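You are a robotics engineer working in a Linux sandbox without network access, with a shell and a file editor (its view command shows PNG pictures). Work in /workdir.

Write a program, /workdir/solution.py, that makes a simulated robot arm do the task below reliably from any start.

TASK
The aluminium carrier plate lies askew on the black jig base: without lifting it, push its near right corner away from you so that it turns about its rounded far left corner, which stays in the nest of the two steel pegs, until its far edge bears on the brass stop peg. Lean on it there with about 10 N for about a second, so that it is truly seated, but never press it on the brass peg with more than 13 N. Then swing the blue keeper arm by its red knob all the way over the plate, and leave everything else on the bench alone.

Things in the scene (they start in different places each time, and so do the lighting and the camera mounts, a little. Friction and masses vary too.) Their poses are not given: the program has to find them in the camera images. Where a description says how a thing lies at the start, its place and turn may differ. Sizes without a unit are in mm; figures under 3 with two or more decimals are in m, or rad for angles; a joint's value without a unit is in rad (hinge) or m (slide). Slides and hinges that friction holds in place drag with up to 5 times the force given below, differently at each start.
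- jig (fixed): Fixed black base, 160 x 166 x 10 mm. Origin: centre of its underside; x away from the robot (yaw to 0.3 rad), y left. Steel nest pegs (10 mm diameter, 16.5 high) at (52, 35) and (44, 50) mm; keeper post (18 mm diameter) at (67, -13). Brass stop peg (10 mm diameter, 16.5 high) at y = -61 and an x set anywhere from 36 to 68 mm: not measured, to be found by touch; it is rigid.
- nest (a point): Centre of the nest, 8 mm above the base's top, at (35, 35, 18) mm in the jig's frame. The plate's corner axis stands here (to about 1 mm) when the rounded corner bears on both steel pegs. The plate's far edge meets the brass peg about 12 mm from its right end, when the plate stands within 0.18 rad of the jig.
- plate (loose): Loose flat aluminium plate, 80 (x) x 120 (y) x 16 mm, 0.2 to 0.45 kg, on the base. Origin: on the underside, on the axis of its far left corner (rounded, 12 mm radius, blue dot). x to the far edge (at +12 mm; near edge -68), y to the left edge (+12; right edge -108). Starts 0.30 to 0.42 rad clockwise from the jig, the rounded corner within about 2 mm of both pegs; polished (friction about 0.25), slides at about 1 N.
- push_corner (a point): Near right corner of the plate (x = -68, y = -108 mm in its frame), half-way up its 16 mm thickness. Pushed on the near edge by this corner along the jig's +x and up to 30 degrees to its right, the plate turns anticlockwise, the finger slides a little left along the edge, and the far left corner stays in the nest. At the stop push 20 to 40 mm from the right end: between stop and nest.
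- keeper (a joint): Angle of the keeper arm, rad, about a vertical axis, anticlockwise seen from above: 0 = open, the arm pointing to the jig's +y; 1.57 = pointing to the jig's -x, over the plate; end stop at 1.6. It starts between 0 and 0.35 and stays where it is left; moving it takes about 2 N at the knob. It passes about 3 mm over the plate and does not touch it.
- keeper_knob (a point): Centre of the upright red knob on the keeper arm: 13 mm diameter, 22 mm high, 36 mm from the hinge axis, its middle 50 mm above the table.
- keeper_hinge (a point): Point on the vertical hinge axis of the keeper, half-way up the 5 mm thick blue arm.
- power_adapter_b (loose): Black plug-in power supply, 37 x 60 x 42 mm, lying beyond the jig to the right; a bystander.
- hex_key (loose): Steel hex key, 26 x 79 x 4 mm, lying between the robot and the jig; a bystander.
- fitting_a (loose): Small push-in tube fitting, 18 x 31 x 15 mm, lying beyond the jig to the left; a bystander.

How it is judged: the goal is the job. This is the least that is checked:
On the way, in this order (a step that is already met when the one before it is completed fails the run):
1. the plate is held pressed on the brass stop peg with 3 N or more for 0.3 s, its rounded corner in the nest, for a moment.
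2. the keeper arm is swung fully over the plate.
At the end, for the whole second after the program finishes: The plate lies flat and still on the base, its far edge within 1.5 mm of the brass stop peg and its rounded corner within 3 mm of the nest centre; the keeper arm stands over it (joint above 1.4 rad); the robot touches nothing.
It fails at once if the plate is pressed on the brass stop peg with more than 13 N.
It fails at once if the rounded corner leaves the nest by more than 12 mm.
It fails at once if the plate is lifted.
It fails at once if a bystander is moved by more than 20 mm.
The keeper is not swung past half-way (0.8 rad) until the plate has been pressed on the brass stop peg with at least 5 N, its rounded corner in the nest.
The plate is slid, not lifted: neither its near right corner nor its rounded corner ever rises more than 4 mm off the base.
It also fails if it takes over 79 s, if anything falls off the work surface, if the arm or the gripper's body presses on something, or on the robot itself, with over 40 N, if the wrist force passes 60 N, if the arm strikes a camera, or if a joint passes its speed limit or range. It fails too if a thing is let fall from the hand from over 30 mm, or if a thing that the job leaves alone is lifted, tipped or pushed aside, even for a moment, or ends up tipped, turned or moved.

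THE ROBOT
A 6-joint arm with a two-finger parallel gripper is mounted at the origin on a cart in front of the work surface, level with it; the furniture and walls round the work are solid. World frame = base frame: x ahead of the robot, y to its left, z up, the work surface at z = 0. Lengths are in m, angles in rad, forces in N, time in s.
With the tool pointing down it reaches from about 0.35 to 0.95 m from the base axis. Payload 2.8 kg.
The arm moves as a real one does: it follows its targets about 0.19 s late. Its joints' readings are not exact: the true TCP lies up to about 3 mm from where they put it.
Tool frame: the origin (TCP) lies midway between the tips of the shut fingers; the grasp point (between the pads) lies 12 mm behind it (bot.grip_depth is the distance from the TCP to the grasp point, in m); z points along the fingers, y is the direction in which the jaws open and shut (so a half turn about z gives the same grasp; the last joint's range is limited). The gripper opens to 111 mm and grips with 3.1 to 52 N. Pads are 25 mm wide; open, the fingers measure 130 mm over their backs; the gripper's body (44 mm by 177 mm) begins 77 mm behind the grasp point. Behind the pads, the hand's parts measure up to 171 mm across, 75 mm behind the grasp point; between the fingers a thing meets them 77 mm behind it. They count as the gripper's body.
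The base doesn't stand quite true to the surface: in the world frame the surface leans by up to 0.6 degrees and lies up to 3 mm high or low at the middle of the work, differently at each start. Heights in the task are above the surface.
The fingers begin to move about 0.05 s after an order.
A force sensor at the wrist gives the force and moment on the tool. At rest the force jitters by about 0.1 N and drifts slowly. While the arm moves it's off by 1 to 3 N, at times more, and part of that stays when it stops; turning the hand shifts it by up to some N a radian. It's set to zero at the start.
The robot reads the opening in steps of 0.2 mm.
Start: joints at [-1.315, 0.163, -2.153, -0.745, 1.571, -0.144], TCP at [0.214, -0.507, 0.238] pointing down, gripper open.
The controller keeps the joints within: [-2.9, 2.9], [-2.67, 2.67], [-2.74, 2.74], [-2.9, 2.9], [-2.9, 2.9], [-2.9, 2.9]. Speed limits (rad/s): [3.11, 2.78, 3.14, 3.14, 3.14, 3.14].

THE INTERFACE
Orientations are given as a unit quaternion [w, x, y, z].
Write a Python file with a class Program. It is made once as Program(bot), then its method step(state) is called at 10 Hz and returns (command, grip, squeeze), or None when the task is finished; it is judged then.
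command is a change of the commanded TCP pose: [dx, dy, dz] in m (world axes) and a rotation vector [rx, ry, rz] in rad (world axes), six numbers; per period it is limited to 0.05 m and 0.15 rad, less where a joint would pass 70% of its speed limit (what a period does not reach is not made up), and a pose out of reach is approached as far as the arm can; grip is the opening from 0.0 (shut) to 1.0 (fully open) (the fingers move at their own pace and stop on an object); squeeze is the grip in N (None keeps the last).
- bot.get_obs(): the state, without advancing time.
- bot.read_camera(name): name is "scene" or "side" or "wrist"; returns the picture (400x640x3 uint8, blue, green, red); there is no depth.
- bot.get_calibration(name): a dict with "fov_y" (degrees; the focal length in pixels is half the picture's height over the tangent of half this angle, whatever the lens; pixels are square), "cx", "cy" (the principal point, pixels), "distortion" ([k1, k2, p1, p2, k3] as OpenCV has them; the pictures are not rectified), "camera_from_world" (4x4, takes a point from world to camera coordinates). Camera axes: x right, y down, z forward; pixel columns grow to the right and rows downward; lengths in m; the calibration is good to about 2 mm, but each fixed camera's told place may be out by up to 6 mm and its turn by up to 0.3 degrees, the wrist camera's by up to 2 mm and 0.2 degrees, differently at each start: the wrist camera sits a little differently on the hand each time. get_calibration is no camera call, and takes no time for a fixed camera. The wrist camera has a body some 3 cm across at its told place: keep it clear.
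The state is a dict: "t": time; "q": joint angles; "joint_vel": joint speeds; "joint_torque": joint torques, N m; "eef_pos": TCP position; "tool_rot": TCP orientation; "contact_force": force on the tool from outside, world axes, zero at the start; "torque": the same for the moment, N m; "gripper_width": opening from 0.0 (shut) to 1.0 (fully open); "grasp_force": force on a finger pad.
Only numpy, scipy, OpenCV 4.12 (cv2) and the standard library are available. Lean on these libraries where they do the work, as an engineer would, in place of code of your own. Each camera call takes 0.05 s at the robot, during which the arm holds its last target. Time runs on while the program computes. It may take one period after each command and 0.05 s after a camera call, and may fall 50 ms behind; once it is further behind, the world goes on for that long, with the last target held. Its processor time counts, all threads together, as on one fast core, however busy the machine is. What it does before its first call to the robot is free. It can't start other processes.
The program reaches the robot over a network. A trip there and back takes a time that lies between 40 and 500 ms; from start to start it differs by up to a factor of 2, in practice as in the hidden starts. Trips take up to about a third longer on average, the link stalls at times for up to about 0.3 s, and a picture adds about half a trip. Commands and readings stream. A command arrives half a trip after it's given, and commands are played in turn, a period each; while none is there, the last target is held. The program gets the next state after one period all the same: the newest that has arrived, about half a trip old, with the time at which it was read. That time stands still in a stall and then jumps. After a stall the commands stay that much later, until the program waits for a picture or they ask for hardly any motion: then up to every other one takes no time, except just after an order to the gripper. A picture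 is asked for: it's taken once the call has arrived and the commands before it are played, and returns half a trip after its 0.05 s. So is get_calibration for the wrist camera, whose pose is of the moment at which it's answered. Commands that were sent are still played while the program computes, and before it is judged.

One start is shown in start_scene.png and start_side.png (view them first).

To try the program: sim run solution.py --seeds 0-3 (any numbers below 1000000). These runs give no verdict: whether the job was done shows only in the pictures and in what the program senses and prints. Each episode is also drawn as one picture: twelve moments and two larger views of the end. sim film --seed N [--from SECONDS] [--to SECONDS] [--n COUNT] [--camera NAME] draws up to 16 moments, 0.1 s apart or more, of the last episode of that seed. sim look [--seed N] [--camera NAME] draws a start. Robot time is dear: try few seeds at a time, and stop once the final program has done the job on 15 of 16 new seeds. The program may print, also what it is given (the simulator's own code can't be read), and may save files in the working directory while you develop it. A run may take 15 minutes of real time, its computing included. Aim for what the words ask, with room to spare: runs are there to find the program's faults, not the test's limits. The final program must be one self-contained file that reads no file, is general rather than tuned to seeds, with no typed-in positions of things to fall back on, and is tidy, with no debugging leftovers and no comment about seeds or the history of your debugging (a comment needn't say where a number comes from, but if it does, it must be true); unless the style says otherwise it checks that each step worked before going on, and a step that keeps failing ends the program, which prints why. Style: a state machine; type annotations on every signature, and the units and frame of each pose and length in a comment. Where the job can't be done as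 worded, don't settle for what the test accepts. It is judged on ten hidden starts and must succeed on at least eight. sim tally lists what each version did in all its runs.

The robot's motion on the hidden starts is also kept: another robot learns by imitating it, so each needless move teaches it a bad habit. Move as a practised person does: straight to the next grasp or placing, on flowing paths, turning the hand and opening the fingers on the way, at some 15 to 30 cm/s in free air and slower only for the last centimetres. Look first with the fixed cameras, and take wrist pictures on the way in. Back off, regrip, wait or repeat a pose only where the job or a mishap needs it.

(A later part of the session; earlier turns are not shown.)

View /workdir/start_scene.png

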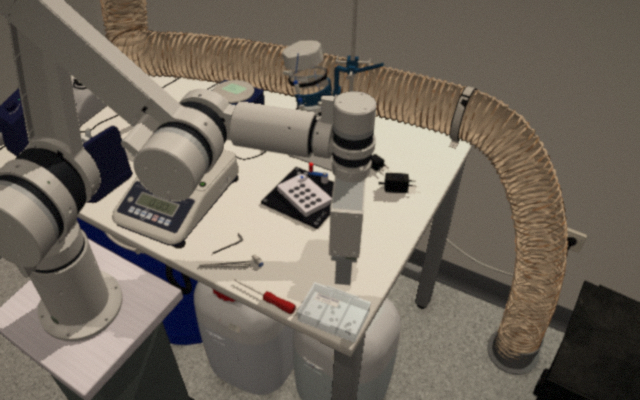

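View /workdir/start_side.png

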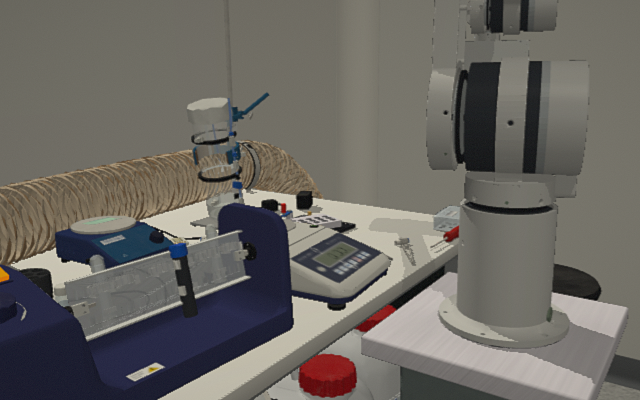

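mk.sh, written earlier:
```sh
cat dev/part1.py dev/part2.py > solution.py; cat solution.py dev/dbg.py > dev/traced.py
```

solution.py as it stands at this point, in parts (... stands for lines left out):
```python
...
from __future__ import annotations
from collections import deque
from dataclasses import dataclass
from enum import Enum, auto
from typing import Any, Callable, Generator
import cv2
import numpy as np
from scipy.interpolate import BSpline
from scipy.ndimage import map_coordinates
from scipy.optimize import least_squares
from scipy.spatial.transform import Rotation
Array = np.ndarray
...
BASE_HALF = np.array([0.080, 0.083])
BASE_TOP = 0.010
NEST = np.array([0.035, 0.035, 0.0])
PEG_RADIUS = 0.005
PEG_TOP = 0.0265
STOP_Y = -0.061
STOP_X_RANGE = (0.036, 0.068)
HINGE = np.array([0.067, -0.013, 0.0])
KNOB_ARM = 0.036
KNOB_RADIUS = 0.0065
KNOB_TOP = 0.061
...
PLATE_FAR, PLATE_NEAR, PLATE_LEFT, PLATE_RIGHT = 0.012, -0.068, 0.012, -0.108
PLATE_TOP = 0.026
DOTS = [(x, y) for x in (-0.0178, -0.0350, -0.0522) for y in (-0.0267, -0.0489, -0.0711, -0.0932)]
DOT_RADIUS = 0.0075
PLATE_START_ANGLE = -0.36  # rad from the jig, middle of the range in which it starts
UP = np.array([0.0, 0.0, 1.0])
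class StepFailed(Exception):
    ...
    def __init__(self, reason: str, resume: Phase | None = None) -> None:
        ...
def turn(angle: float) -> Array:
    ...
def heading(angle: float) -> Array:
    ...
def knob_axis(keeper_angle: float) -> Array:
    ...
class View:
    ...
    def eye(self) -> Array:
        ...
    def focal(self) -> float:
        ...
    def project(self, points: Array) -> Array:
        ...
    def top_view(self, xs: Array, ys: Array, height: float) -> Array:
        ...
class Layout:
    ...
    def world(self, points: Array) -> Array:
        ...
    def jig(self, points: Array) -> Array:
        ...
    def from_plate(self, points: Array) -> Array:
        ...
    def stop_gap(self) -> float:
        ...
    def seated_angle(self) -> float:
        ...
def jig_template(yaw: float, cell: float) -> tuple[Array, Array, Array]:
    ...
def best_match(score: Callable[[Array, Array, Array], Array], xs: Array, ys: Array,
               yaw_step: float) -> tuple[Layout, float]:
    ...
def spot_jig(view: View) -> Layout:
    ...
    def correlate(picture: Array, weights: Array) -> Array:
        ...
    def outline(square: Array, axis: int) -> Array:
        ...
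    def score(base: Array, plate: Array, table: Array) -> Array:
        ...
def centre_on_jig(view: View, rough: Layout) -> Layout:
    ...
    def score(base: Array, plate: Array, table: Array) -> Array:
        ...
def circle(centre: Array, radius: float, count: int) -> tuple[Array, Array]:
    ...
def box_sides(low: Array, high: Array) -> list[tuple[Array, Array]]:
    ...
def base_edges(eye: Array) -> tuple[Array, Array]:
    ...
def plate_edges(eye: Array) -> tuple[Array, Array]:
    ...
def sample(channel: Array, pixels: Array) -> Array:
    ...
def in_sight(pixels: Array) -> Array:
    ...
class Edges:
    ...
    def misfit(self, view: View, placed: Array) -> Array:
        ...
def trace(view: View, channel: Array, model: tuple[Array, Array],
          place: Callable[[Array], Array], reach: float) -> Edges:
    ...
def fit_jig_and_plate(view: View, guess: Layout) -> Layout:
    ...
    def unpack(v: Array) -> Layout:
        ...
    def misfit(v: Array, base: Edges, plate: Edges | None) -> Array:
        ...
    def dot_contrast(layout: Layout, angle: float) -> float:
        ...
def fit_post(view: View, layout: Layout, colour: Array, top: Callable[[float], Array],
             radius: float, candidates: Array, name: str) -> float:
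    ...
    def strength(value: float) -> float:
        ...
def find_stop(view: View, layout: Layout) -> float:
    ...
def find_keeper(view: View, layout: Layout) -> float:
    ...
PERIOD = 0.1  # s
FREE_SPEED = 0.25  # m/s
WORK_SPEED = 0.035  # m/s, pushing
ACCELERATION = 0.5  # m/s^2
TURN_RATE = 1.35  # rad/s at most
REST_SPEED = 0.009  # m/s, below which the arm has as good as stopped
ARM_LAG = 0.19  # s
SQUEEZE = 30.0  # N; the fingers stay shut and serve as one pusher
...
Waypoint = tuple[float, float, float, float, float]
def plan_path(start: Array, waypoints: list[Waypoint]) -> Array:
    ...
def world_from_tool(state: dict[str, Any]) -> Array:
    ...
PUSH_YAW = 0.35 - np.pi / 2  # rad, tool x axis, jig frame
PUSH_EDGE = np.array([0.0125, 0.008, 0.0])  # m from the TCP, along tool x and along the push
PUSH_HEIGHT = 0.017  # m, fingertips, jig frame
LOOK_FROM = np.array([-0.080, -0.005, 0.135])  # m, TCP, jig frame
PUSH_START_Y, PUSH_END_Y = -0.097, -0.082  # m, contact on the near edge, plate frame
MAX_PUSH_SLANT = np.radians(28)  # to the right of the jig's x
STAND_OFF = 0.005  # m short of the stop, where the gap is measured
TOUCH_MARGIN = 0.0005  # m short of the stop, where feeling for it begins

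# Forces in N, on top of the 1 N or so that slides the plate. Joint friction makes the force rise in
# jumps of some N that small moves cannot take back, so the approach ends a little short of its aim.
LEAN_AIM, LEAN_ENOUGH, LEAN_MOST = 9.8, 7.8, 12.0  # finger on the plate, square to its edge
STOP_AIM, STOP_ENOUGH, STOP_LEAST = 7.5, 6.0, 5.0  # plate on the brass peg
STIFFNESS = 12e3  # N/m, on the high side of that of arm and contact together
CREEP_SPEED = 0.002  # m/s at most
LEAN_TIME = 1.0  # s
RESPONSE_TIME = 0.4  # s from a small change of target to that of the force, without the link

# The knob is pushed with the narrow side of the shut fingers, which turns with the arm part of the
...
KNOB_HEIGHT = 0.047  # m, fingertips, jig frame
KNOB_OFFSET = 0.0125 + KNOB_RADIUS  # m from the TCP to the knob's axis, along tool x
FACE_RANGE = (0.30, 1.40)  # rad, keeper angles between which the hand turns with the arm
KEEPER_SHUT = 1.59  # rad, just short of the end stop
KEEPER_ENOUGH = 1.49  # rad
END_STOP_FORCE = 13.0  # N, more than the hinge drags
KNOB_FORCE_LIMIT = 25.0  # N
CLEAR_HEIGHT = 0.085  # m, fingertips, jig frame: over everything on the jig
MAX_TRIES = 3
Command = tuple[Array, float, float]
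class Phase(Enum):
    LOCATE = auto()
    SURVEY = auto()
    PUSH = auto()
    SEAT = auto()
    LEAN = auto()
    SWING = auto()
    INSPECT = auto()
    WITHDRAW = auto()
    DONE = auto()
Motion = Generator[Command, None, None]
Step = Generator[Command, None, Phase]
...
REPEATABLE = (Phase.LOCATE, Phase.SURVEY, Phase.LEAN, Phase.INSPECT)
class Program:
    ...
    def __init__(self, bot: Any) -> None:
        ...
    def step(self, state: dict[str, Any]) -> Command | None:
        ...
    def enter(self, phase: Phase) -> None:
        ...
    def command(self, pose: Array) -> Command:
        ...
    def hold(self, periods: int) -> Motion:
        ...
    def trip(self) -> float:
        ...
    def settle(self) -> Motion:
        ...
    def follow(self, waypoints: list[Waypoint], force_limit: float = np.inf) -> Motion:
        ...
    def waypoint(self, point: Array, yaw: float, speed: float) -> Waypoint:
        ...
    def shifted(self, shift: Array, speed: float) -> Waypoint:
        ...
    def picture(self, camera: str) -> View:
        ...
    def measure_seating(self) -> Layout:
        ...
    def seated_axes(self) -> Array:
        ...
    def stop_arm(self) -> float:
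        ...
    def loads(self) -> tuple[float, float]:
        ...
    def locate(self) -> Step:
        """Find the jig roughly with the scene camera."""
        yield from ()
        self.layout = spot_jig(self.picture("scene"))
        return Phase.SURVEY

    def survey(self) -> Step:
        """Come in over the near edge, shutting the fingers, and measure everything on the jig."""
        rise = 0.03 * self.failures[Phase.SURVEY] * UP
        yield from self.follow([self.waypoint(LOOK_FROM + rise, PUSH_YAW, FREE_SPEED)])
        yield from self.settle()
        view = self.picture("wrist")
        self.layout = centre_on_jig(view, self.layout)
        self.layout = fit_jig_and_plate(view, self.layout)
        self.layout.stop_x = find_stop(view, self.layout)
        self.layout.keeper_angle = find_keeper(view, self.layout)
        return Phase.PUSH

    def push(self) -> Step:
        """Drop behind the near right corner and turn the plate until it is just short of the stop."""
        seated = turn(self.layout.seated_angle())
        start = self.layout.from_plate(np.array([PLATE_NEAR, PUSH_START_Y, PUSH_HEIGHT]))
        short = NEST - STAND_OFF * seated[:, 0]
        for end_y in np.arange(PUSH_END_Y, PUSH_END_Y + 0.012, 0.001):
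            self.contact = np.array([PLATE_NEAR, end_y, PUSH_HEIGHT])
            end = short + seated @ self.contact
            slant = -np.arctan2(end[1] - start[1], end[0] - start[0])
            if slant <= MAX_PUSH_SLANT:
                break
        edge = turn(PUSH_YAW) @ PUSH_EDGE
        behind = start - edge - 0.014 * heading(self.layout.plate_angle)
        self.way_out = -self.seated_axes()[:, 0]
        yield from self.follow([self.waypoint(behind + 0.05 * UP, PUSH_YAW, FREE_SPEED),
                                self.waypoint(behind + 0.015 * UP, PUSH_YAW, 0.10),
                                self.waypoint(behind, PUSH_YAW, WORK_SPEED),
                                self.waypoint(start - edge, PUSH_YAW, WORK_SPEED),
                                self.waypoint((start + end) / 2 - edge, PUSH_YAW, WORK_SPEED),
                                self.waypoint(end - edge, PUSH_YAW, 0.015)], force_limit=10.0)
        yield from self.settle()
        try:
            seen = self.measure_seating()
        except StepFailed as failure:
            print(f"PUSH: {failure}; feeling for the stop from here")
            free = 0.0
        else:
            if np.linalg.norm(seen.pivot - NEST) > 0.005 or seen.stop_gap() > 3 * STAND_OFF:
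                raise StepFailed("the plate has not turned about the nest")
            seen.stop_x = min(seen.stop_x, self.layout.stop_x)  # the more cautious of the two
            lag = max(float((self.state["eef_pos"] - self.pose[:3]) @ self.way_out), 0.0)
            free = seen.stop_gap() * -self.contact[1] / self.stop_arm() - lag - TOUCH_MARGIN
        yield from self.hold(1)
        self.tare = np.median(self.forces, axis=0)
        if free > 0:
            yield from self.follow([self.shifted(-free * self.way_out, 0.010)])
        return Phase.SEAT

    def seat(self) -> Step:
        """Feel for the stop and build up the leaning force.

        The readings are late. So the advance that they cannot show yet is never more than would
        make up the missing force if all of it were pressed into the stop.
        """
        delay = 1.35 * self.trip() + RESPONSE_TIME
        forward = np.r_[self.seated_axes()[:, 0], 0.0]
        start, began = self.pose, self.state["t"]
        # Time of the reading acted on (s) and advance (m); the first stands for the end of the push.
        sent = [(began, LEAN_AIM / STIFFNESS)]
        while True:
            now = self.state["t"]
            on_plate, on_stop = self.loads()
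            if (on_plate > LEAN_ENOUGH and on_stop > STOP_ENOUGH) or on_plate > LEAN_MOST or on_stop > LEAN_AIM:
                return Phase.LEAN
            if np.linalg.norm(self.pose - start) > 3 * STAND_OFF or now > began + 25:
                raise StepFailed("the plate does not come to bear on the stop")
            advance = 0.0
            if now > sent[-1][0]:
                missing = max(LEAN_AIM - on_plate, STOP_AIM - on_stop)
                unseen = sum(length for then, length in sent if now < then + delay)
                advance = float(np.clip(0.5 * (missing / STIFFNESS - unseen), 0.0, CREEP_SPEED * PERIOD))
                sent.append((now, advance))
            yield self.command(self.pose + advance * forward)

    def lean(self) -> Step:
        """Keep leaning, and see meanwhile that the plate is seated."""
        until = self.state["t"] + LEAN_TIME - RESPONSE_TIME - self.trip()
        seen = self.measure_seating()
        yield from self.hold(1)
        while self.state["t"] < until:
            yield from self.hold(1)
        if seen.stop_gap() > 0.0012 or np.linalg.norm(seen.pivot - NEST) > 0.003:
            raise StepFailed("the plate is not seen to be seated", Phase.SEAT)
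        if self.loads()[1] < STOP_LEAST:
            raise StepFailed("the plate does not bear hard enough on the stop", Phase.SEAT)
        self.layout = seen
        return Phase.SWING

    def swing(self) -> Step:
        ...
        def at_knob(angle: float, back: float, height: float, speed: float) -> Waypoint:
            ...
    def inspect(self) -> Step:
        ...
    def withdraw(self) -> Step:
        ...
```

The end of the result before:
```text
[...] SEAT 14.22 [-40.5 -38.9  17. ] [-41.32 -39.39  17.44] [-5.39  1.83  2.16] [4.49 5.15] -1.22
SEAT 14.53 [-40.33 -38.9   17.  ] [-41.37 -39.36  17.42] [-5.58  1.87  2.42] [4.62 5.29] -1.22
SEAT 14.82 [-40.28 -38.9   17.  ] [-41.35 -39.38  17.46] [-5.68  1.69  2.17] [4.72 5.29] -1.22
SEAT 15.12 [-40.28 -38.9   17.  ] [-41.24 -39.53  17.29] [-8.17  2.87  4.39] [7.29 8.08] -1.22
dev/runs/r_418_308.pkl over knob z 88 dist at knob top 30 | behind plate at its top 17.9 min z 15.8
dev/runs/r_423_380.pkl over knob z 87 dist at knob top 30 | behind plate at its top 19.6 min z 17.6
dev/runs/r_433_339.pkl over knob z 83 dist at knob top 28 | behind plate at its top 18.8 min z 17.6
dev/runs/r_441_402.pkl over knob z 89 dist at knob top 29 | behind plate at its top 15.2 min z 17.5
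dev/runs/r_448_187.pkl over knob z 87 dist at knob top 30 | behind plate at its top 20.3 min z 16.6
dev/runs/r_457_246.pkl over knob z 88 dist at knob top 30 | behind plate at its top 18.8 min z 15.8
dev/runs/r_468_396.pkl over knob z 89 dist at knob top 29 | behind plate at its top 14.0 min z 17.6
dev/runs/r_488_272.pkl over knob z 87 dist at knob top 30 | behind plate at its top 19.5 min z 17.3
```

```bash
cd /workdir; python3 - <<'E'
s=open('dev/part2.py').read()
def rep(a,b,n=1):
    global s
    assert s.count(a)==n,(a,s.count(a))
    s=s.replace(a,b)
rep("STOP_AIM, STOP_ENOUGH, STOP_LEAST = 7.5, 6.0, 5.0  # plate on the brass peg","STOP_AIM, STOP_ENOUGH, STOP_MOST = 7.5, 6.0, 8.2  # plate on the brass peg\nSTOP_LEAST = 5.0  # plate on the brass peg at the end of the lean")
rep("on_stop > LEAN_AIM:","on_stop > STOP_MOST:")
rep("missing = max(LEAN_AIM - on_plate, STOP_AIM - on_stop)","missing = max(LEAN_AIM - max(on_plate, on_stop), STOP_AIM - on_stop)")
rep('''        if self.loads()[1] < STOP_LEAST:
            raise StepFailed("the plate does not bear hard enough on the stop", Phase.SEAT)
''','''        on_plate, on_stop = self.loads()
        if on_stop < STOP_LEAST:
            raise StepFailed("the plate does not bear hard enough on the stop", Phase.SEAT)
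        print(f"Seated: leaning with {on_plate:.1f} N over the sliding force, about {on_stop:.1f} N on the stop")
''')
rep("        yield from ()\n","        yield from ()  # a phase without motion\n")
rep("        for end_y in np.arange","        # Where the plate has far to turn, the finger ends further left rather than slant too much.\n        for end_y in np.arange")
rep("            free = seen.stop_gap()","            # Travel of the target (m) that brings the plate to just short of touching.\n            free = seen.stop_gap()")
rep('''        return Phase.PUSH

''','''        return Phase.PUSH

''')
open('dev/part2.py','w').write(s)
E
sh dev/mk.sh; sed -n '/^# -* motion/,$p' solution.py; awk 'length>120' solution.py
```

```bash
cd /workdir; sim run solution.py --seeds 100-107
```

```text
# --------------------------------------------------------------------------- motion

PERIOD = 0.1  # s
FREE_SPEED = 0.25  # m/s
WORK_SPEED = 0.035  # m/s, pushing
ACCELERATION = 0.5  # m/s^2
TURN_RATE = 1.35  # rad/s at most
REST_SPEED = 0.009  # m/s, below which the arm has as good as stopped
ARM_LAG = 0.19  # s
SQUEEZE = 30.0  # N; the fingers stay shut and serve as one pusher

# Waypoint: TCP x, y, z (m, world frame), yaw of the tool's x axis (rad, world frame), speed (m/s).
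Waypoint = tuple[float, float, float, float, float]


def plan_path(start: Array, waypoints: list[Waypoint]) -> Array:
    """Poses (x, y, z, yaw; m, rad, world frame), one per period, from rest to rest.

    The path rounds the corners at the inner waypoints and ends on the last one.
    """
    control = np.array([(*start, waypoints[0][4]), *waypoints])
    degree = min(2, len(control) - 1)
    knots = np.r_[np.zeros(degree), np.linspace(0, 1, len(control) - degree + 1), np.ones(degree)]
    curve = BSpline(knots, control, degree)(np.linspace(0, 1, 600))
    poses = curve[:, :4]
    lengths = np.linalg.norm(np.diff(poses[:, :3], axis=0), axis=1) + 1e-9
    speed = np.minimum(curve[1:, 4], TURN_RATE * lengths / (np.abs(np.diff(poses[:, 3])) + 1e-12))
    gain = 2 * ACCELERATION * np.r_[0, lengths.cumsum()]
    square = np.r_[0, speed[:-1] ** 2, 0]
    square = np.minimum.accumulate(square - gain) + gain
    square = np.minimum.accumulate((square + gain)[::-1])[::-1] - gain
    speed = np.sqrt(square.clip(0))
    times = np.r_[0, (2 * lengths / (speed[1:] + speed[:-1])).cumsum()]
    ticks = np.linspace(0, times[-1], int(np.ceil(times[-1] / PERIOD)) + 1)[1:]
    return np.column_stack([np.interp(ticks, times, column) for column in poses.T])


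def world_from_tool(state: dict[str, Any]) -> Array:
    """The tool's pose in a state, 4x4, m."""
    pose = np.eye(4)
    pose[:3, :3] = Rotation.from_quat(state["tool_rot"], scalar_first=True).as_matrix()
    pose[:3, 3] = state["eef_pos"]
    return pose


# --------------------------------------------------------------------------- the job

# The plate is pushed with one upright edge of the shut fingers, so that the point of contact is known.
PUSH_YAW = 0.35 - np.pi / 2  # rad, tool x axis, jig frame
PUSH_EDGE = np.array([0.0125, 0.008, 0.0])  # m from the TCP, along tool x and along the push
PUSH_HEIGHT = 0.017  # m, fingertips, jig frame
LOOK_FROM = np.array([-0.080, -0.005, 0.135])  # m, TCP, jig frame
PUSH_START_Y, PUSH_END_Y = -0.097, -0.082  # m, contact on the near edge, plate frame
MAX_PUSH_SLANT = np.radians(28)  # to the right of the jig's x
STAND_OFF = 0.005  # m short of the stop, where the gap is measured
TOUCH_MARGIN = 0.0005  # m short of the stop, where feeling for it begins

# Forces in N, on top of the 1 N or so that slides the plate. Joint friction makes the force rise in
# jumps of some N that small moves cannot take back, so the approach ends a little short of its aim.
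LEAN_AIM, LEAN_ENOUGH, LEAN_MOST = 9.8, 7.8, 12.0  # finger on the plate, square to its edge
STOP_AIM, STOP_ENOUGH, STOP_MOST = 7.5, 6.0, 8.2  # plate on the brass peg
STOP_LEAST = 5.0  # plate on the brass peg at the end of the lean
STIFFNESS = 12e3  # N/m, on the high side of that of arm and contact together
CREEP_SPEED = 0.002  # m/s at most
LEAN_TIME = 1.0  # s
RESPONSE_TIME = 0.4  # s from a small change of target to that of the force, without the link

# The knob is pushed with the narrow side of the shut fingers, which turns with the arm part of the
# way. This keeps the wide gripper body and the camera clear of the glassware beyond the jig.
KNOB_HEIGHT = 0.047  # m, fingertips, jig frame
KNOB_OFFSET = 0.0125 + KNOB_RADIUS  # m from the TCP to the knob's axis, along tool x
FACE_RANGE = (0.30, 1.40)  # rad, keeper angles between which the hand turns with the arm
KEEPER_SHUT = 1.59  # rad, just short of the end stop
KEEPER_ENOUGH = 1.49  # rad
END_STOP_FORCE = 13.0  # N, more than the hinge drags
KNOB_FORCE_LIMIT = 25.0  # N
CLEAR_HEIGHT = 0.085  # m, fingertips, jig frame: over everything on the jig

MAX_TRIES = 3

Command = tuple[Array, float, float]


class Phase(Enum):
    LOCATE = auto()
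    SURVEY = auto()
    PUSH = auto()
    SEAT = auto()
    LEAN = auto()
    SWING = auto()
    INSPECT = auto()
    WITHDRAW = auto()
    DONE = auto()


Motion = Generator[Command, None, None]
Step = Generator[Command, None, Phase]

# Phases that are simply run again when they fail.
REPEATABLE = (Phase.LOCATE, Phase.SURVEY, Phase.LEAN, Phase.INSPECT)


class Program:
    """State machine: each phase is a generator of commands that returns the next phase."""

    def __init__(self, bot: Any) -> None:
        self.bot = bot
        self.wrist_lens = bot.get_calibration("wrist")
        self.state = bot.get_obs()
        tool = world_from_tool(self.state)
        self.camera_from_tool = self.wrist_lens["camera_from_world"] @ tool
        # Commanded pose: TCP x, y, z (m) and the yaw of the tool's x axis (rad), world frame.
        self.pose = np.r_[tool[:3, 3], np.arctan2(tool[1, 0], tool[0, 0])]
        self.forces: deque[Array] = deque(maxlen=4)  # latest readings, N, world frame
        self.trips: list[float] = []  # measured round trips of the link, s
        self.layout: Layout | None = None
        self.contact = np.zeros(3)  # finger on the seated plate, m, plate frame
        self.tare = np.zeros(3)  # force reading while the plate slides freely, N, world frame
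        self.way_out = np.zeros(3)  # unit vector away from what the fingers push, world frame
        self.swing_to = KEEPER_SHUT  # rad
        self.failures = dict.fromkeys(Phase, 0)
        self.handlers: dict[Phase, Callable[[], Step]] = {
            Phase.LOCATE: self.locate, Phase.SURVEY: self.survey, Phase.PUSH: self.push,
            Phase.SEAT: self.seat, Phase.LEAN: self.lean, Phase.SWING: self.swing,
            Phase.INSPECT: self.inspect, Phase.WITHDRAW: self.withdraw}
        self.phase = Phase.LOCATE
        self.running = self.locate()

    def step(self, state: dict[str, Any]) -> Command | None:
        self.state = state
        self.forces.append(np.array(state["contact_force"]))
        while self.phase is not Phase.DONE:
            try:
                return next(self.running)
            except StopIteration as finished:
                self.enter(finished.value)
            except StepFailed as failure:
                self.failures[self.phase] += 1
                again = self.phase in REPEATABLE and self.failures[self.phase] < MAX_TRIES
                print(f"{self.phase.name}: {failure}; {'trying again' if again else 'giving up'}")
                self.enter((failure.resume or self.phase) if again else Phase.WITHDRAW)
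        return None

    def enter(self, phase: Phase) -> None:
        self.phase = phase
        if phase is not Phase.DONE:
            self.running = self.handlers[phase]()

    # ----- moving and sensing

    def command(self, pose: Array) -> Command:
        """The command that takes the target to `pose` (x, y, z, yaw; m, rad, world frame)."""
        change, self.pose = pose - self.pose, pose
        return np.r_[change[:3], 0.0, 0.0, change[3]], 0.0, SQUEEZE

    def hold(self, periods: int) -> Motion:
        for _ in range(periods):
            yield self.command(self.pose)

    def trip(self) -> float:
        """Typical round trip of the link, s."""
        return float(np.median(self.trips))

    def settle(self) -> Motion:
        """Hold until the readings show that the arm has come to rest, for 2 s at most."""
        earliest = self.state["t"] + self.trip() + ARM_LAG
        for _ in range(20):
            before = self.state
            yield from self.hold(1)
            moved = np.linalg.norm(self.state["eef_pos"] - before["eef_pos"])
            if self.state["t"] >= earliest and moved < REST_SPEED * (self.state["t"] - before["t"]):
                return

    def follow(self, waypoints: list[Waypoint], force_limit: float = np.inf) -> Motion:
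        """Move along a rounded path; fail if the wrist force stays over `force_limit` (N)."""
        for pose in plan_path(self.pose, waypoints):
            if np.linalg.norm(list(self.forces)[-2:], axis=1).min() > force_limit:
                raise StepFailed(f"something is in the way (over {force_limit:.0f} N)")
            yield self.command(pose)

    def waypoint(self, point: Array, yaw: float, speed: float) -> Waypoint:
        """Waypoint from a TCP position (m) and tool yaw (rad) in the jig frame, and a speed (m/s)."""
        return (*self.layout.world(point), self.layout.yaw + yaw, speed)

    def shifted(self, shift: Array, speed: float) -> Waypoint:
        """Waypoint `shift` (m, world frame) from the commanded pose, at a speed (m/s)."""
        return (*(self.pose[:3] + shift), self.pose[3], speed)

    def picture(self, camera: str) -> View:
        """Take a picture with the arm at rest, and time the link by it."""
        asked = self.state["t"]
        image = self.bot.read_camera(camera)
        self.state = self.bot.get_obs()
        self.trips.append(float(np.clip((self.state["t"] - asked - 0.05) / 1.5, 0.04, 0.8)))
        if camera == "wrist":
            return View(image, self.wrist_lens, self.camera_from_tool @ np.linalg.inv(world_from_tool(self.state)))
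        lens = self.bot.get_calibration(camera)
        return View(image, lens, lens["camera_from_world"])

    def measure_seating(self) -> Layout:
        """The layout in a new wrist picture, taken with the fingers at the plate."""
        view = self.picture("wrist")
        seen = fit_jig_and_plate(view, self.layout)
        seen.stop_x = find_stop(view, seen)
        return seen

    def seated_axes(self) -> Array:
        """Rotation from the seated plate's frame to the world frame."""
        return turn(self.layout.yaw + self.layout.seated_angle())

    def stop_arm(self) -> float:
        """Lever arm of the brass peg about the nest, m."""
        return float((NEST - (self.layout.stop_x, STOP_Y, 0.0)) @ heading(self.layout.seated_angle() + np.pi / 2))

    def loads(self) -> tuple[float, float]:
        """Finger's push square to the plate's edge, and the force that it puts on the brass peg, N."""
        force = (self.tare - np.mean(list(self.forces)[-2:], axis=0)) @ self.seated_axes()
        return float(force[0]), float(np.cross(self.contact, force)[2]) / self.stop_arm()

    # ----- phases

    def locate(self) -> Step:
        """Find the jig roughly with the scene camera."""
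        yield from ()  # a phase without motion
        self.layout = spot_jig(self.picture("scene"))
        return Phase.SURVEY

    def survey(self) -> Step:
        """Come in over the near edge, shutting the fingers, and measure everything on the jig."""
        rise = 0.03 * self.failures[Phase.SURVEY] * UP
        yield from self.follow([self.waypoint(LOOK_FROM + rise, PUSH_YAW, FREE_SPEED)])
        yield from self.settle()
        view = self.picture("wrist")
        self.layout = centre_on_jig(view, self.layout)
        self.layout = fit_jig_and_plate(view, self.layout)
        self.layout.stop_x = find_stop(view, self.layout)
        self.layout.keeper_angle = find_keeper(view, self.layout)
        return Phase.PUSH

    def push(self) -> Step:
        """Drop behind the near right corner and turn the plate until it is just short of the stop."""
        seated = turn(self.layout.seated_angle())
        start = self.layout.from_plate(np.array([PLATE_NEAR, PUSH_START_Y, PUSH_HEIGHT]))
        short = NEST - STAND_OFF * seated[:, 0]
        # Where the plate has far to turn, the finger ends further left rather than slant too much.
        for end_y in np.arange(PUSH_END_Y, PUSH_END_Y + 0.012, 0.001):
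            self.contact = np.array([PLATE_NEAR, end_y, PUSH_HEIGHT])
            end = short + seated @ self.contact
            slant = -np.arctan2(end[1] - start[1], end[0] - start[0])
            if slant <= MAX_PUSH_SLANT:
                break
        edge = turn(PUSH_YAW) @ PUSH_EDGE
        behind = start - edge - 0.014 * heading(self.layout.plate_angle)
        self.way_out = -self.seated_axes()[:, 0]
        yield from self.follow([self.waypoint(behind + 0.05 * UP, PUSH_YAW, FREE_SPEED),
                                self.waypoint(behind + 0.015 * UP, PUSH_YAW, 0.10),
                                self.waypoint(behind, PUSH_YAW, WORK_SPEED),
                                self.waypoint(start - edge, PUSH_YAW, WORK_SPEED),
                                self.waypoint((start + end) / 2 - edge, PUSH_YAW, WORK_SPEED),
                                self.waypoint(end - edge, PUSH_YAW, 0.015)], force_limit=10.0)
        yield from self.settle()
        try:
            seen = self.measure_seating()
        except StepFailed as failure:
            print(f"PUSH: {failure}; feeling for the stop from here")
            free = 0.0
        else:
            if np.linalg.norm(seen.pivot - NEST) > 0.005 or seen.stop_gap() > 3 * STAND_OFF:
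                raise StepFailed("the plate has not turned about the nest")
            seen.stop_x = min(seen.stop_x, self.layout.stop_x)  # the more cautious of the two
            lag = max(float((self.state["eef_pos"] - self.pose[:3]) @ self.way_out), 0.0)
            # Travel of the target (m) that brings the plate to just short of touching.
            free = seen.stop_gap() * -self.contact[1] / self.stop_arm() - lag - TOUCH_MARGIN
        yield from self.hold(1)
        self.tare = np.median(self.forces, axis=0)
        if free > 0:
            yield from self.follow([self.shifted(-free * self.way_out, 0.010)])
        return Phase.SEAT

    def seat(self) -> Step:
        """Feel for the stop and build up the leaning force.

        The readings are late. So the advance that they cannot show yet is never more than would
        make up the missing force if all of it were pressed into the stop.
        """
        delay = 1.35 * self.trip() + RESPONSE_TIME
        forward = np.r_[self.seated_axes()[:, 0], 0.0]
        start, began = self.pose, self.state["t"]
        # Time of the reading acted on (s) and advance (m); the first stands for the end of the push.
        sent = [(began, LEAN_AIM / STIFFNESS)]
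        while True:
            now = self.state["t"]
            on_plate, on_stop = self.loads()
            if (on_plate > LEAN_ENOUGH and on_stop > STOP_ENOUGH) or on_plate > LEAN_MOST or on_stop > STOP_MOST:
                return Phase.LEAN
            if np.linalg.norm(self.pose - start) > 3 * STAND_OFF or now > began + 25:
                raise StepFailed("the plate does not come to bear on the stop")
            advance = 0.0
            if now > sent[-1][0]:
                missing = max(LEAN_AIM - max(on_plate, on_stop), STOP_AIM - on_stop)
                unseen = sum(length for then, length in sent if now < then + delay)
                advance = float(np.clip(0.5 * (missing / STIFFNESS - unseen), 0.0, CREEP_SPEED * PERIOD))
                sent.append((now, advance))
            yield self.command(self.pose + advance * forward)

    def lean(self) -> Step:
        """Keep leaning, and see meanwhile that the plate is seated."""
        until = self.state["t"] + LEAN_TIME - RESPONSE_TIME - self.trip()
        seen = self.measure_seating()
        yield from self.hold(1)
        while self.state["t"] < until:
            yield from self.hold(1)
        if seen.stop_gap() > 0.0012 or np.linalg.norm(seen.pivot - NEST) > 0.003:
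            raise StepFailed("the plate is not seen to be seated", Phase.SEAT)
        on_plate, on_stop = self.loads()
        if on_stop < STOP_LEAST:
            raise StepFailed("the plate does not bear hard enough on the stop", Phase.SEAT)
        print(f"Seated: leaning with {on_plate:.1f} N over the sliding force, about {on_stop:.1f} N on the stop")
        self.layout = seen
        return Phase.SWING

    def swing(self) -> Step:
        """Let go, pass over the jig, push the knob round and rise clear of it."""
        def at_knob(angle: float, back: float, height: float, speed: float) -> Waypoint:
            """Fingers `back` (m) from the knob at a keeper angle (rad), tips at `height` (m, jig frame)."""
            face = float(np.clip(angle, *FACE_RANGE))
            point = knob_axis(angle) + KNOB_OFFSET * heading(face) + back * heading(angle)
            return self.waypoint(point + height * UP, face - np.pi, speed)

        path = []
        if self.way_out.any():
            # The arm takes half a second to unload; rising sooner would drag the plate's edge up.
            clear = (self.layout.origin[2] + CLEAR_HEIGHT - self.pose[2]) * UP
            path = [self.shifted(0.005 * self.way_out, 0.02), self.shifted(0.010 * self.way_out, 0.02),
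                    self.shifted(0.013 * self.way_out + 0.002 * UP, 0.08),
                    self.shifted(0.012 * self.way_out + 0.4 * clear, FREE_SPEED),
                    self.shifted(-0.025 * self.way_out + clear, FREE_SPEED)]
        first, last = self.layout.keeper_angle, self.swing_to
        path += [at_knob(first, 0.000, CLEAR_HEIGHT, FREE_SPEED),
                 at_knob(first, 0.015, CLEAR_HEIGHT - 0.01, 0.12),
                 at_knob(first, 0.015, KNOB_HEIGHT, 0.05),
                 at_knob(first, 0.007, KNOB_HEIGHT, 0.025)]
        for angle in np.linspace(first, last, 16):
            speed = np.interp(min(angle - first + 0.1, last - angle), (0.05, 0.35), (0.015, 0.05))
            path.append(at_knob(angle, 0.0, KNOB_HEIGHT, float(speed)))
        self.way_out = np.zeros(3)
        yield from self.follow(path, force_limit=KNOB_FORCE_LIMIT)
        onward = -heading(self.layout.yaw + last)
        for _ in range(MAX_TRIES):
            # A stiff hinge holds the arm back by some mm: make that up, unless the end stop is met.
            yield from self.settle()
            short = float((path[-1][:3] - self.state["eef_pos"]) @ onward)
            if short < 0.0018 or -self.forces[-1] @ onward > END_STOP_FORCE:
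                break
            yield from self.follow([self.shifted(min(short, 0.004) * onward, 0.015)], KNOB_FORCE_LIMIT)
        yield from self.follow([at_knob(last, 0.005, KNOB_HEIGHT, 0.025),
                                at_knob(last, 0.011, KNOB_HEIGHT, 0.03),
                                at_knob(last, 0.014, KNOB_HEIGHT + 0.01, 0.15),
                                at_knob(last, 0.014, CLEAR_HEIGHT + 0.02, FREE_SPEED)])
        return Phase.INSPECT

    def inspect(self) -> Step:
        """See that the keeper stands over the plate and that the plate is still seated."""
        yield from self.settle()
        view = self.picture("wrist")
        self.layout = fit_jig_and_plate(view, self.layout)
        self.layout.keeper_angle = find_keeper(view, self.layout)
        if self.layout.keeper_angle < KEEPER_ENOUGH:
            self.swing_to += min(KEEPER_SHUT - self.layout.keeper_angle, 0.1)
            raise StepFailed(f"the keeper stands at only {self.layout.keeper_angle:.2f} rad", Phase.SWING)
        self.layout.stop_x = find_stop(view, self.layout)
        gap, off_nest = self.layout.stop_gap(), np.linalg.norm(self.layout.pivot - NEST)
        if gap > 0.0015 or off_nest > 0.003:
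            raise StepFailed("the plate is no longer seated")
        print(f"Done: keeper at {self.layout.keeper_angle:.2f} rad, plate {1e3 * gap:.1f} mm from the stop, "
              f"its corner {1e3 * off_nest:.1f} mm from the nest")
        return Phase.DONE

    def withdraw(self) -> Step:
        """After a failure, take the fingers off whatever they touch."""
        if self.layout is not None:
            rise = max(self.layout.origin[2] + CLEAR_HEIGHT - self.pose[2], 0.0)
            if rise > 0:
                yield from self.follow([self.shifted(0.008 * self.way_out, WORK_SPEED),
                                        self.shifted(0.008 * self.way_out + rise * UP, 0.1)])
        return Phase.DONE
```

```text
seed 100: ran (19.04 s, 0.24 s of it while the program computed)
  peaks (forces smoothed over 0.04 s; joint_speed as a share of its limit): {'wrist_N': 13.67, 'joint_speed': 0.47}
  printed:
    Seated: leaning with 8.3 N over the sliding force, about 7.1 N on the stop
    Done: keeper at 1.60 rad, plate 0.3 mm from the stop, its corner 0.9 mm from the nest
seed 101: ran (18.51 s, 0.21 s of it while the program computed)
  peaks (forces smoothed over 0.04 s; joint_speed as a share of its limit): {'wrist_N': 12.4, 'joint_speed': 0.48}
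  printed:
    Seated: leaning with 10.4 N over the sliding force, about 8.4 N on the stop
    Done: keeper at 1.58 rad, plate 0.5 mm from the stop, its corner 0.6 mm from the nest
seed 102: ran (19.06 s, 0.19 s of it while the program computed)
  peaks (forces smoothed over 0.04 s; joint_speed as a share of its limit): {'wrist_N': 11.88, 'joint_speed': 0.47}
  printed:
    Seated: leaning with 9.3 N over the sliding force, about 6.4 N on the stop
    Done: keeper at 1.60 rad, plate -0.0 mm from the stop, its corner 0.4 mm from the nest
seed 103: ran (18.45 s, 0.23 s of it while the program computed)
  peaks (forces smoothed over 0.04 s; joint_speed as a share of its limit): {'wrist_N': 10.35, 'joint_speed': 0.48}
  printed:
    Seated: leaning with 8.4 N over the sliding force, about 7.4 N on the stop
    Done: keeper at 1.58 rad, plate 0.4 mm from the stop, its corner 0.4 mm from the nest
seed 104: ran (17.53 s, 0.38 s of it while the program computed)
  peaks (forces smoothed over 0.04 s; joint_speed as a share of its limit): {'wrist_N': 10.08, 'joint_speed': 0.48}
  printed:
    Seated: leaning with 8.5 N over the sliding force, about 6.6 N on the stop
    Done: keeper at 1.58 rad, plate 0.2 mm from the stop, its corner 0.5 mm from the nest
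seed 105: ran (19.64 s, 0.22 s of it while the program computed)
  peaks (forces smoothed over 0.04 s; joint_speed as a share of its limit): {'wrist_N': 10.56, 'joint_speed': 0.48}
  printed:
    Seated: leaning with 8.5 N over the sliding force, about 6.5 N on the stop
    Done: keeper at 1.63 rad, plate 0.3 mm from the stop, its corner 0.6 mm from the nest
seed 106: ran (18.2 s, 0.25 s of it while the program computed)
  peaks (forces smoothed over 0.04 s; joint_speed as a share of its limit): {'wrist_N': 9.6, 'joint_speed': 0.48}
  printed:
    Seated: leaning with 8.4 N over the sliding force, about 6.1 N on the stop
    Done: keeper at 1.61 rad, plate 0.2 mm from the stop, its corner 0.6 mm from the nest
seed 107: ran (18.06 s, 0.26 s of it while the program computed)
  peaks (forces smoothed over 0.04 s; joint_speed as a share of its limit): {'wrist_N': 10.74, 'joint_speed': 0.47}
  printed:
    Seated: leaning with 8.6 N over the sliding force, about 8.0 N on the stop
    Done: keeper at 1.61 rad, plate 0.5 mm from the stop, its corner 0.6 mm from the nest
seed 100 drawn, picture: /workdir/pics/film_34_100.png
seed 101 drawn, picture: /workdir/pics/film_34_101.png
seed 102 drawn, picture: /workdir/pics/film_34_102.png
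seed 103 drawn, picture: /workdir/pics/film_34_103.png
seed 104 drawn, picture: /workdir/pics/film_34_104.png
seed 105 drawn, picture: /workdir/pics/film_34_105.png
seed 106 drawn, picture: /workdir/pics/film_34_106.png
seed 107 drawn, picture: /workdir/pics/film_34_107.png
8 run
```

```bash
cd /workdir; sim run solution.py --seeds 108-115; sim tally; python3 -c "
import cv2,numpy as np,glob
ims=[cv2.resize(cv2.imread(glob.glob(f'pics/film_*_{s}.png')[0])[675:,:600],(400,300),interpolation=3) for s in range(100,116)]
cv2.imwrite('/tmp/m.png',np.vstack([np.hstack(ims[i:i+4]) for i in range(0,16,4)]))"
```

View /tmp/m.png

```text
seed 108: ran (18.97 s, 0.36 s of it while the program computed)
  peaks (forces smoothed over 0.04 s; joint_speed as a share of its limit): {'wrist_N': 12.21, 'joint_speed': 0.48}
  printed:
    Seated: leaning with 10.4 N over the sliding force, about 8.2 N on the stop
    Done: keeper at 1.55 rad, plate 0.2 mm from the stop, its corner 0.4 mm from the nest
seed 109: ran (18.16 s, 0.35 s of it while the program computed)
  peaks (forces smoothed over 0.04 s; joint_speed as a share of its limit): {'wrist_N': 10.3, 'joint_speed': 0.48}
  printed:
    Seated: leaning with 8.2 N over the sliding force, about 6.7 N on the stop
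    Done: keeper at 1.60 rad, plate 0.5 mm from the stop, its corner 0.7 mm from the nest
seed 110: ran (19.47 s, 0.34 s of it while the program computed)
  peaks (forces smoothed over 0.04 s; joint_speed as a share of its limit): {'wrist_N': 12.42, 'joint_speed': 0.48}
  printed:
    Seated: leaning with 11.1 N over the sliding force, about 8.7 N on the stop
    Done: keeper at 1.62 rad, plate 0.5 mm from the stop, its corner 0.4 mm from the nest
seed 111: ran (18.93 s, 0.31 s of it while the program computed)
  peaks (forces smoothed over 0.04 s; joint_speed as a share of its limit): {'wrist_N': 11.35, 'joint_speed': 0.48}
  printed:
    Seated: leaning with 8.8 N over the sliding force, about 6.6 N on the stop
    Done: keeper at 1.60 rad, plate 0.3 mm from the stop, its corner 0.6 mm from the nest
seed 112: ran (19.59 s, 0.29 s of it while the program computed)
  peaks (forces smoothed over 0.04 s; joint_speed as a share of its limit): {'wrist_N': 11.22, 'joint_speed': 0.46}
  printed:
    Seated: leaning with 8.5 N over the sliding force, about 6.2 N on the stop
    Done: keeper at 1.62 rad, plate 0.5 mm from the stop, its corner 0.5 mm from the nest
seed 113: ran (17.49 s, 0.23 s of it while the program computed)
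  peaks (forces smoothed over 0.04 s; joint_speed as a share of its limit): {'wrist_N': 11.43, 'joint_speed': 0.48}
  printed:
    Seated: leaning with 8.5 N over the sliding force, about 7.0 N on the stop
    Done: keeper at 1.63 rad, plate 0.1 mm from the stop, its corner 0.6 mm from the nest
seed 114: ran (19.02 s, 0.37 s of it while the program computed)
  peaks (forces smoothed over 0.04 s; joint_speed as a share of its limit): {'wrist_N': 11.22, 'joint_speed': 0.49}
  printed:
    Seated: leaning with 9.7 N over the sliding force, about 6.3 N on the stop
    Done: keeper at 1.57 rad, plate 0.4 mm from the stop, its corner 0.7 mm from the nest
seed 115: ran (18.0 s, 0.27 s of it while the program computed)
  peaks (forces smoothed over 0.04 s; joint_speed as a share of its limit): {'wrist_N': 12.32, 'joint_speed': 0.5}
  printed:
    Seated: leaning with 8.3 N over the sliding force, about 6.7 N on the stop
    Done: keeper at 1.61 rad, plate 0.4 mm from the stop, its corner 0.6 mm from the nest
seed 108 drawn, picture: /workdir/pics/film_42_108.png
seed 109 drawn, picture: /workdir/pics/film_42_109.png
seed 110 drawn, picture: /workdir/pics/film_42_110.png
seed 111 drawn, picture: /workdir/pics/film_42_111.png
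seed 112 drawn, picture: /workdir/pics/film_42_112.png
seed 113 drawn, picture: /workdir/pics/film_42_113.png
seed 114 drawn, picture: /workdir/pics/film_42_114.png
seed 115 drawn, picture: /workdir/pics/film_42_115.png
8 run
version 1, dev/p0.py: 1 runs, on seeds 0; peak wrist force 0 N, highest fall 0 mm, largest shift of a thing to be left alone 0 mm
version 2, dev/p1.py: 3 runs, on seeds 0-2; peak wrist force 1 N, highest fall 0 mm, largest shift of a thing to be left alone 0 mm
version 3, dev/p2.py: 1 runs, on seeds 1; peak wrist force 12 N, highest fall 0 mm, largest shift of a thing to be left alone 0 mm
version 4, dev/traced.py: 2 runs, on seeds 0-1; peak wrist force 13 N, highest fall 0 mm, largest shift of a thing to be left alone 0 mm
version 5, dev/traced.py: 5 runs, on seeds 0-4; peak wrist force 16 N, highest fall 0 mm, largest shift of a thing to be left alone 0 mm
version 6, dev/traced.py: 6 runs, on seeds 2,5,9,15,34-35; peak wrist force 17 N, highest fall 0 mm, largest shift of a thing to be left alone 0 mm
version 7, dev/traced.py: 6 runs, on seeds 2,9,11,15,22,25; peak wrist force 16 N, highest fall 0 mm, largest shift of a thing to be left alone 0 mm
version 8, dev/slow.py: 2 runs, on seeds 6,29; peak wrist force 14 N, highest fall 0 mm, largest shift of a thing to be left alone 0 mm
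version 9, solution.py as it stands: 16 runs, on seeds 100-115; peak wrist force 14 N, highest fall 0 mm, largest shift of a thing to be left alone 0 mm
```

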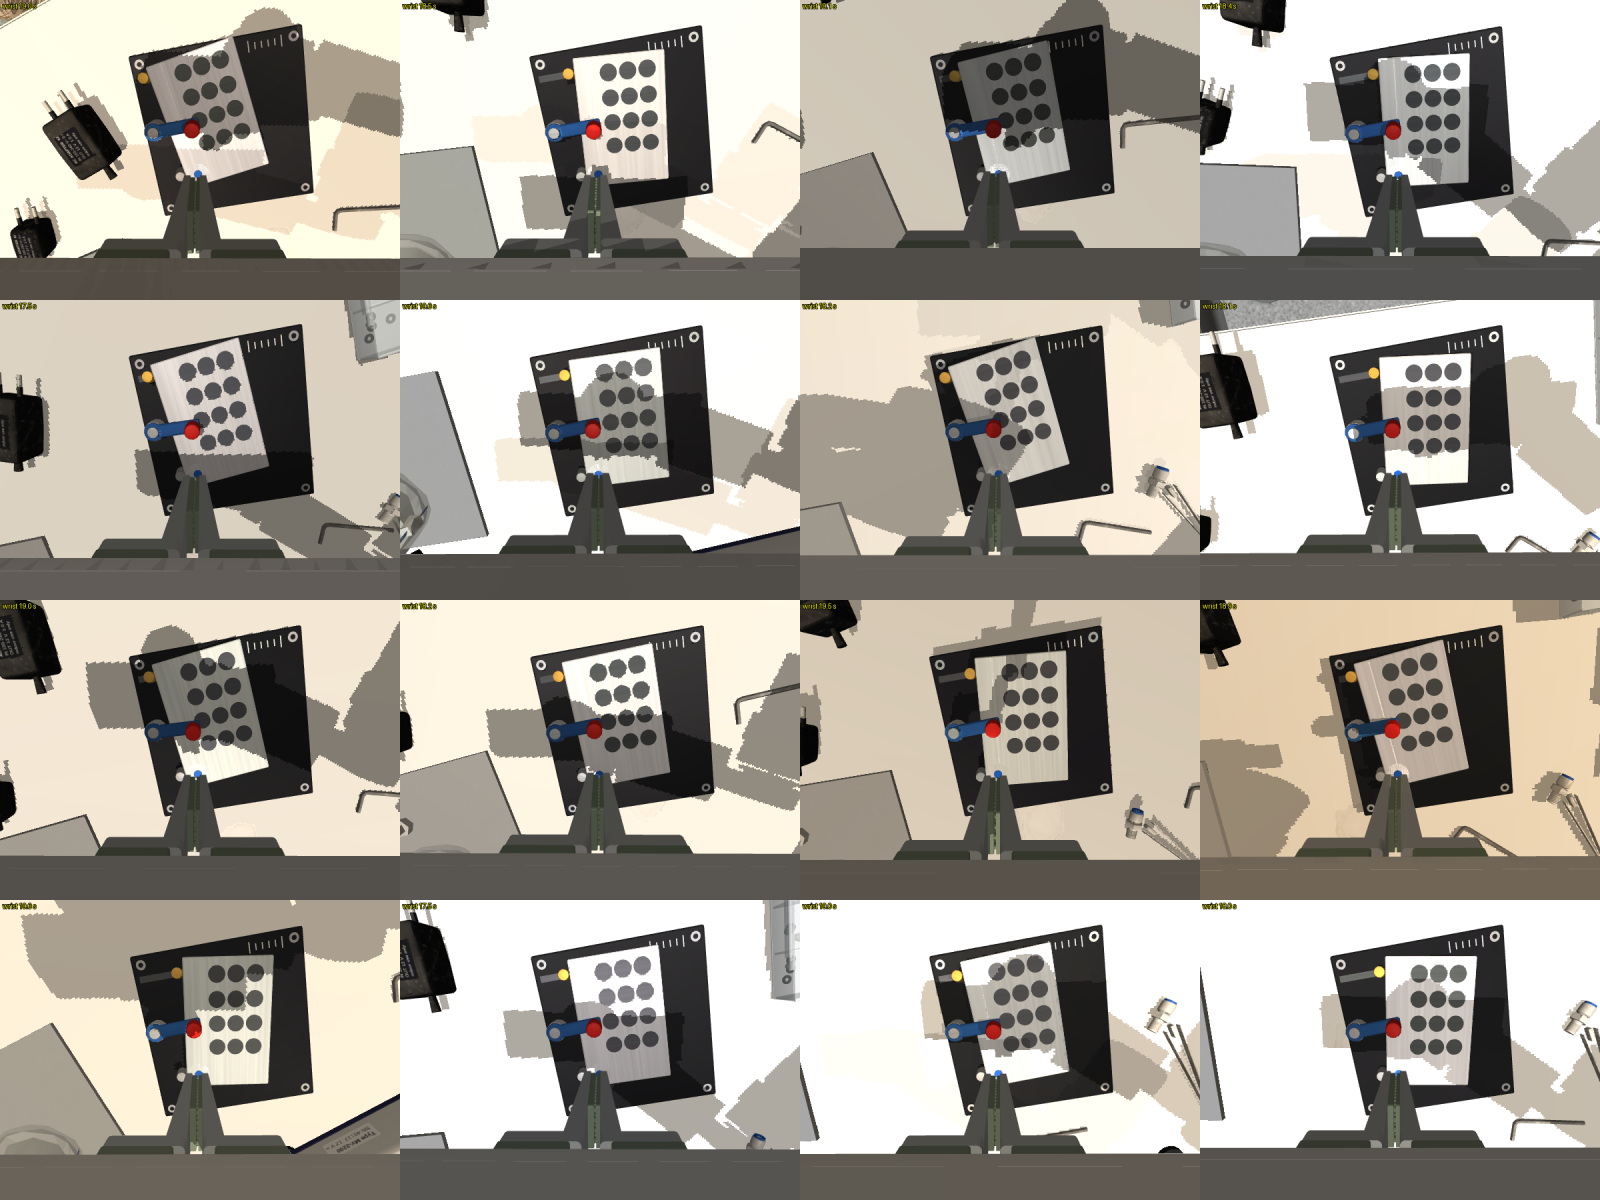

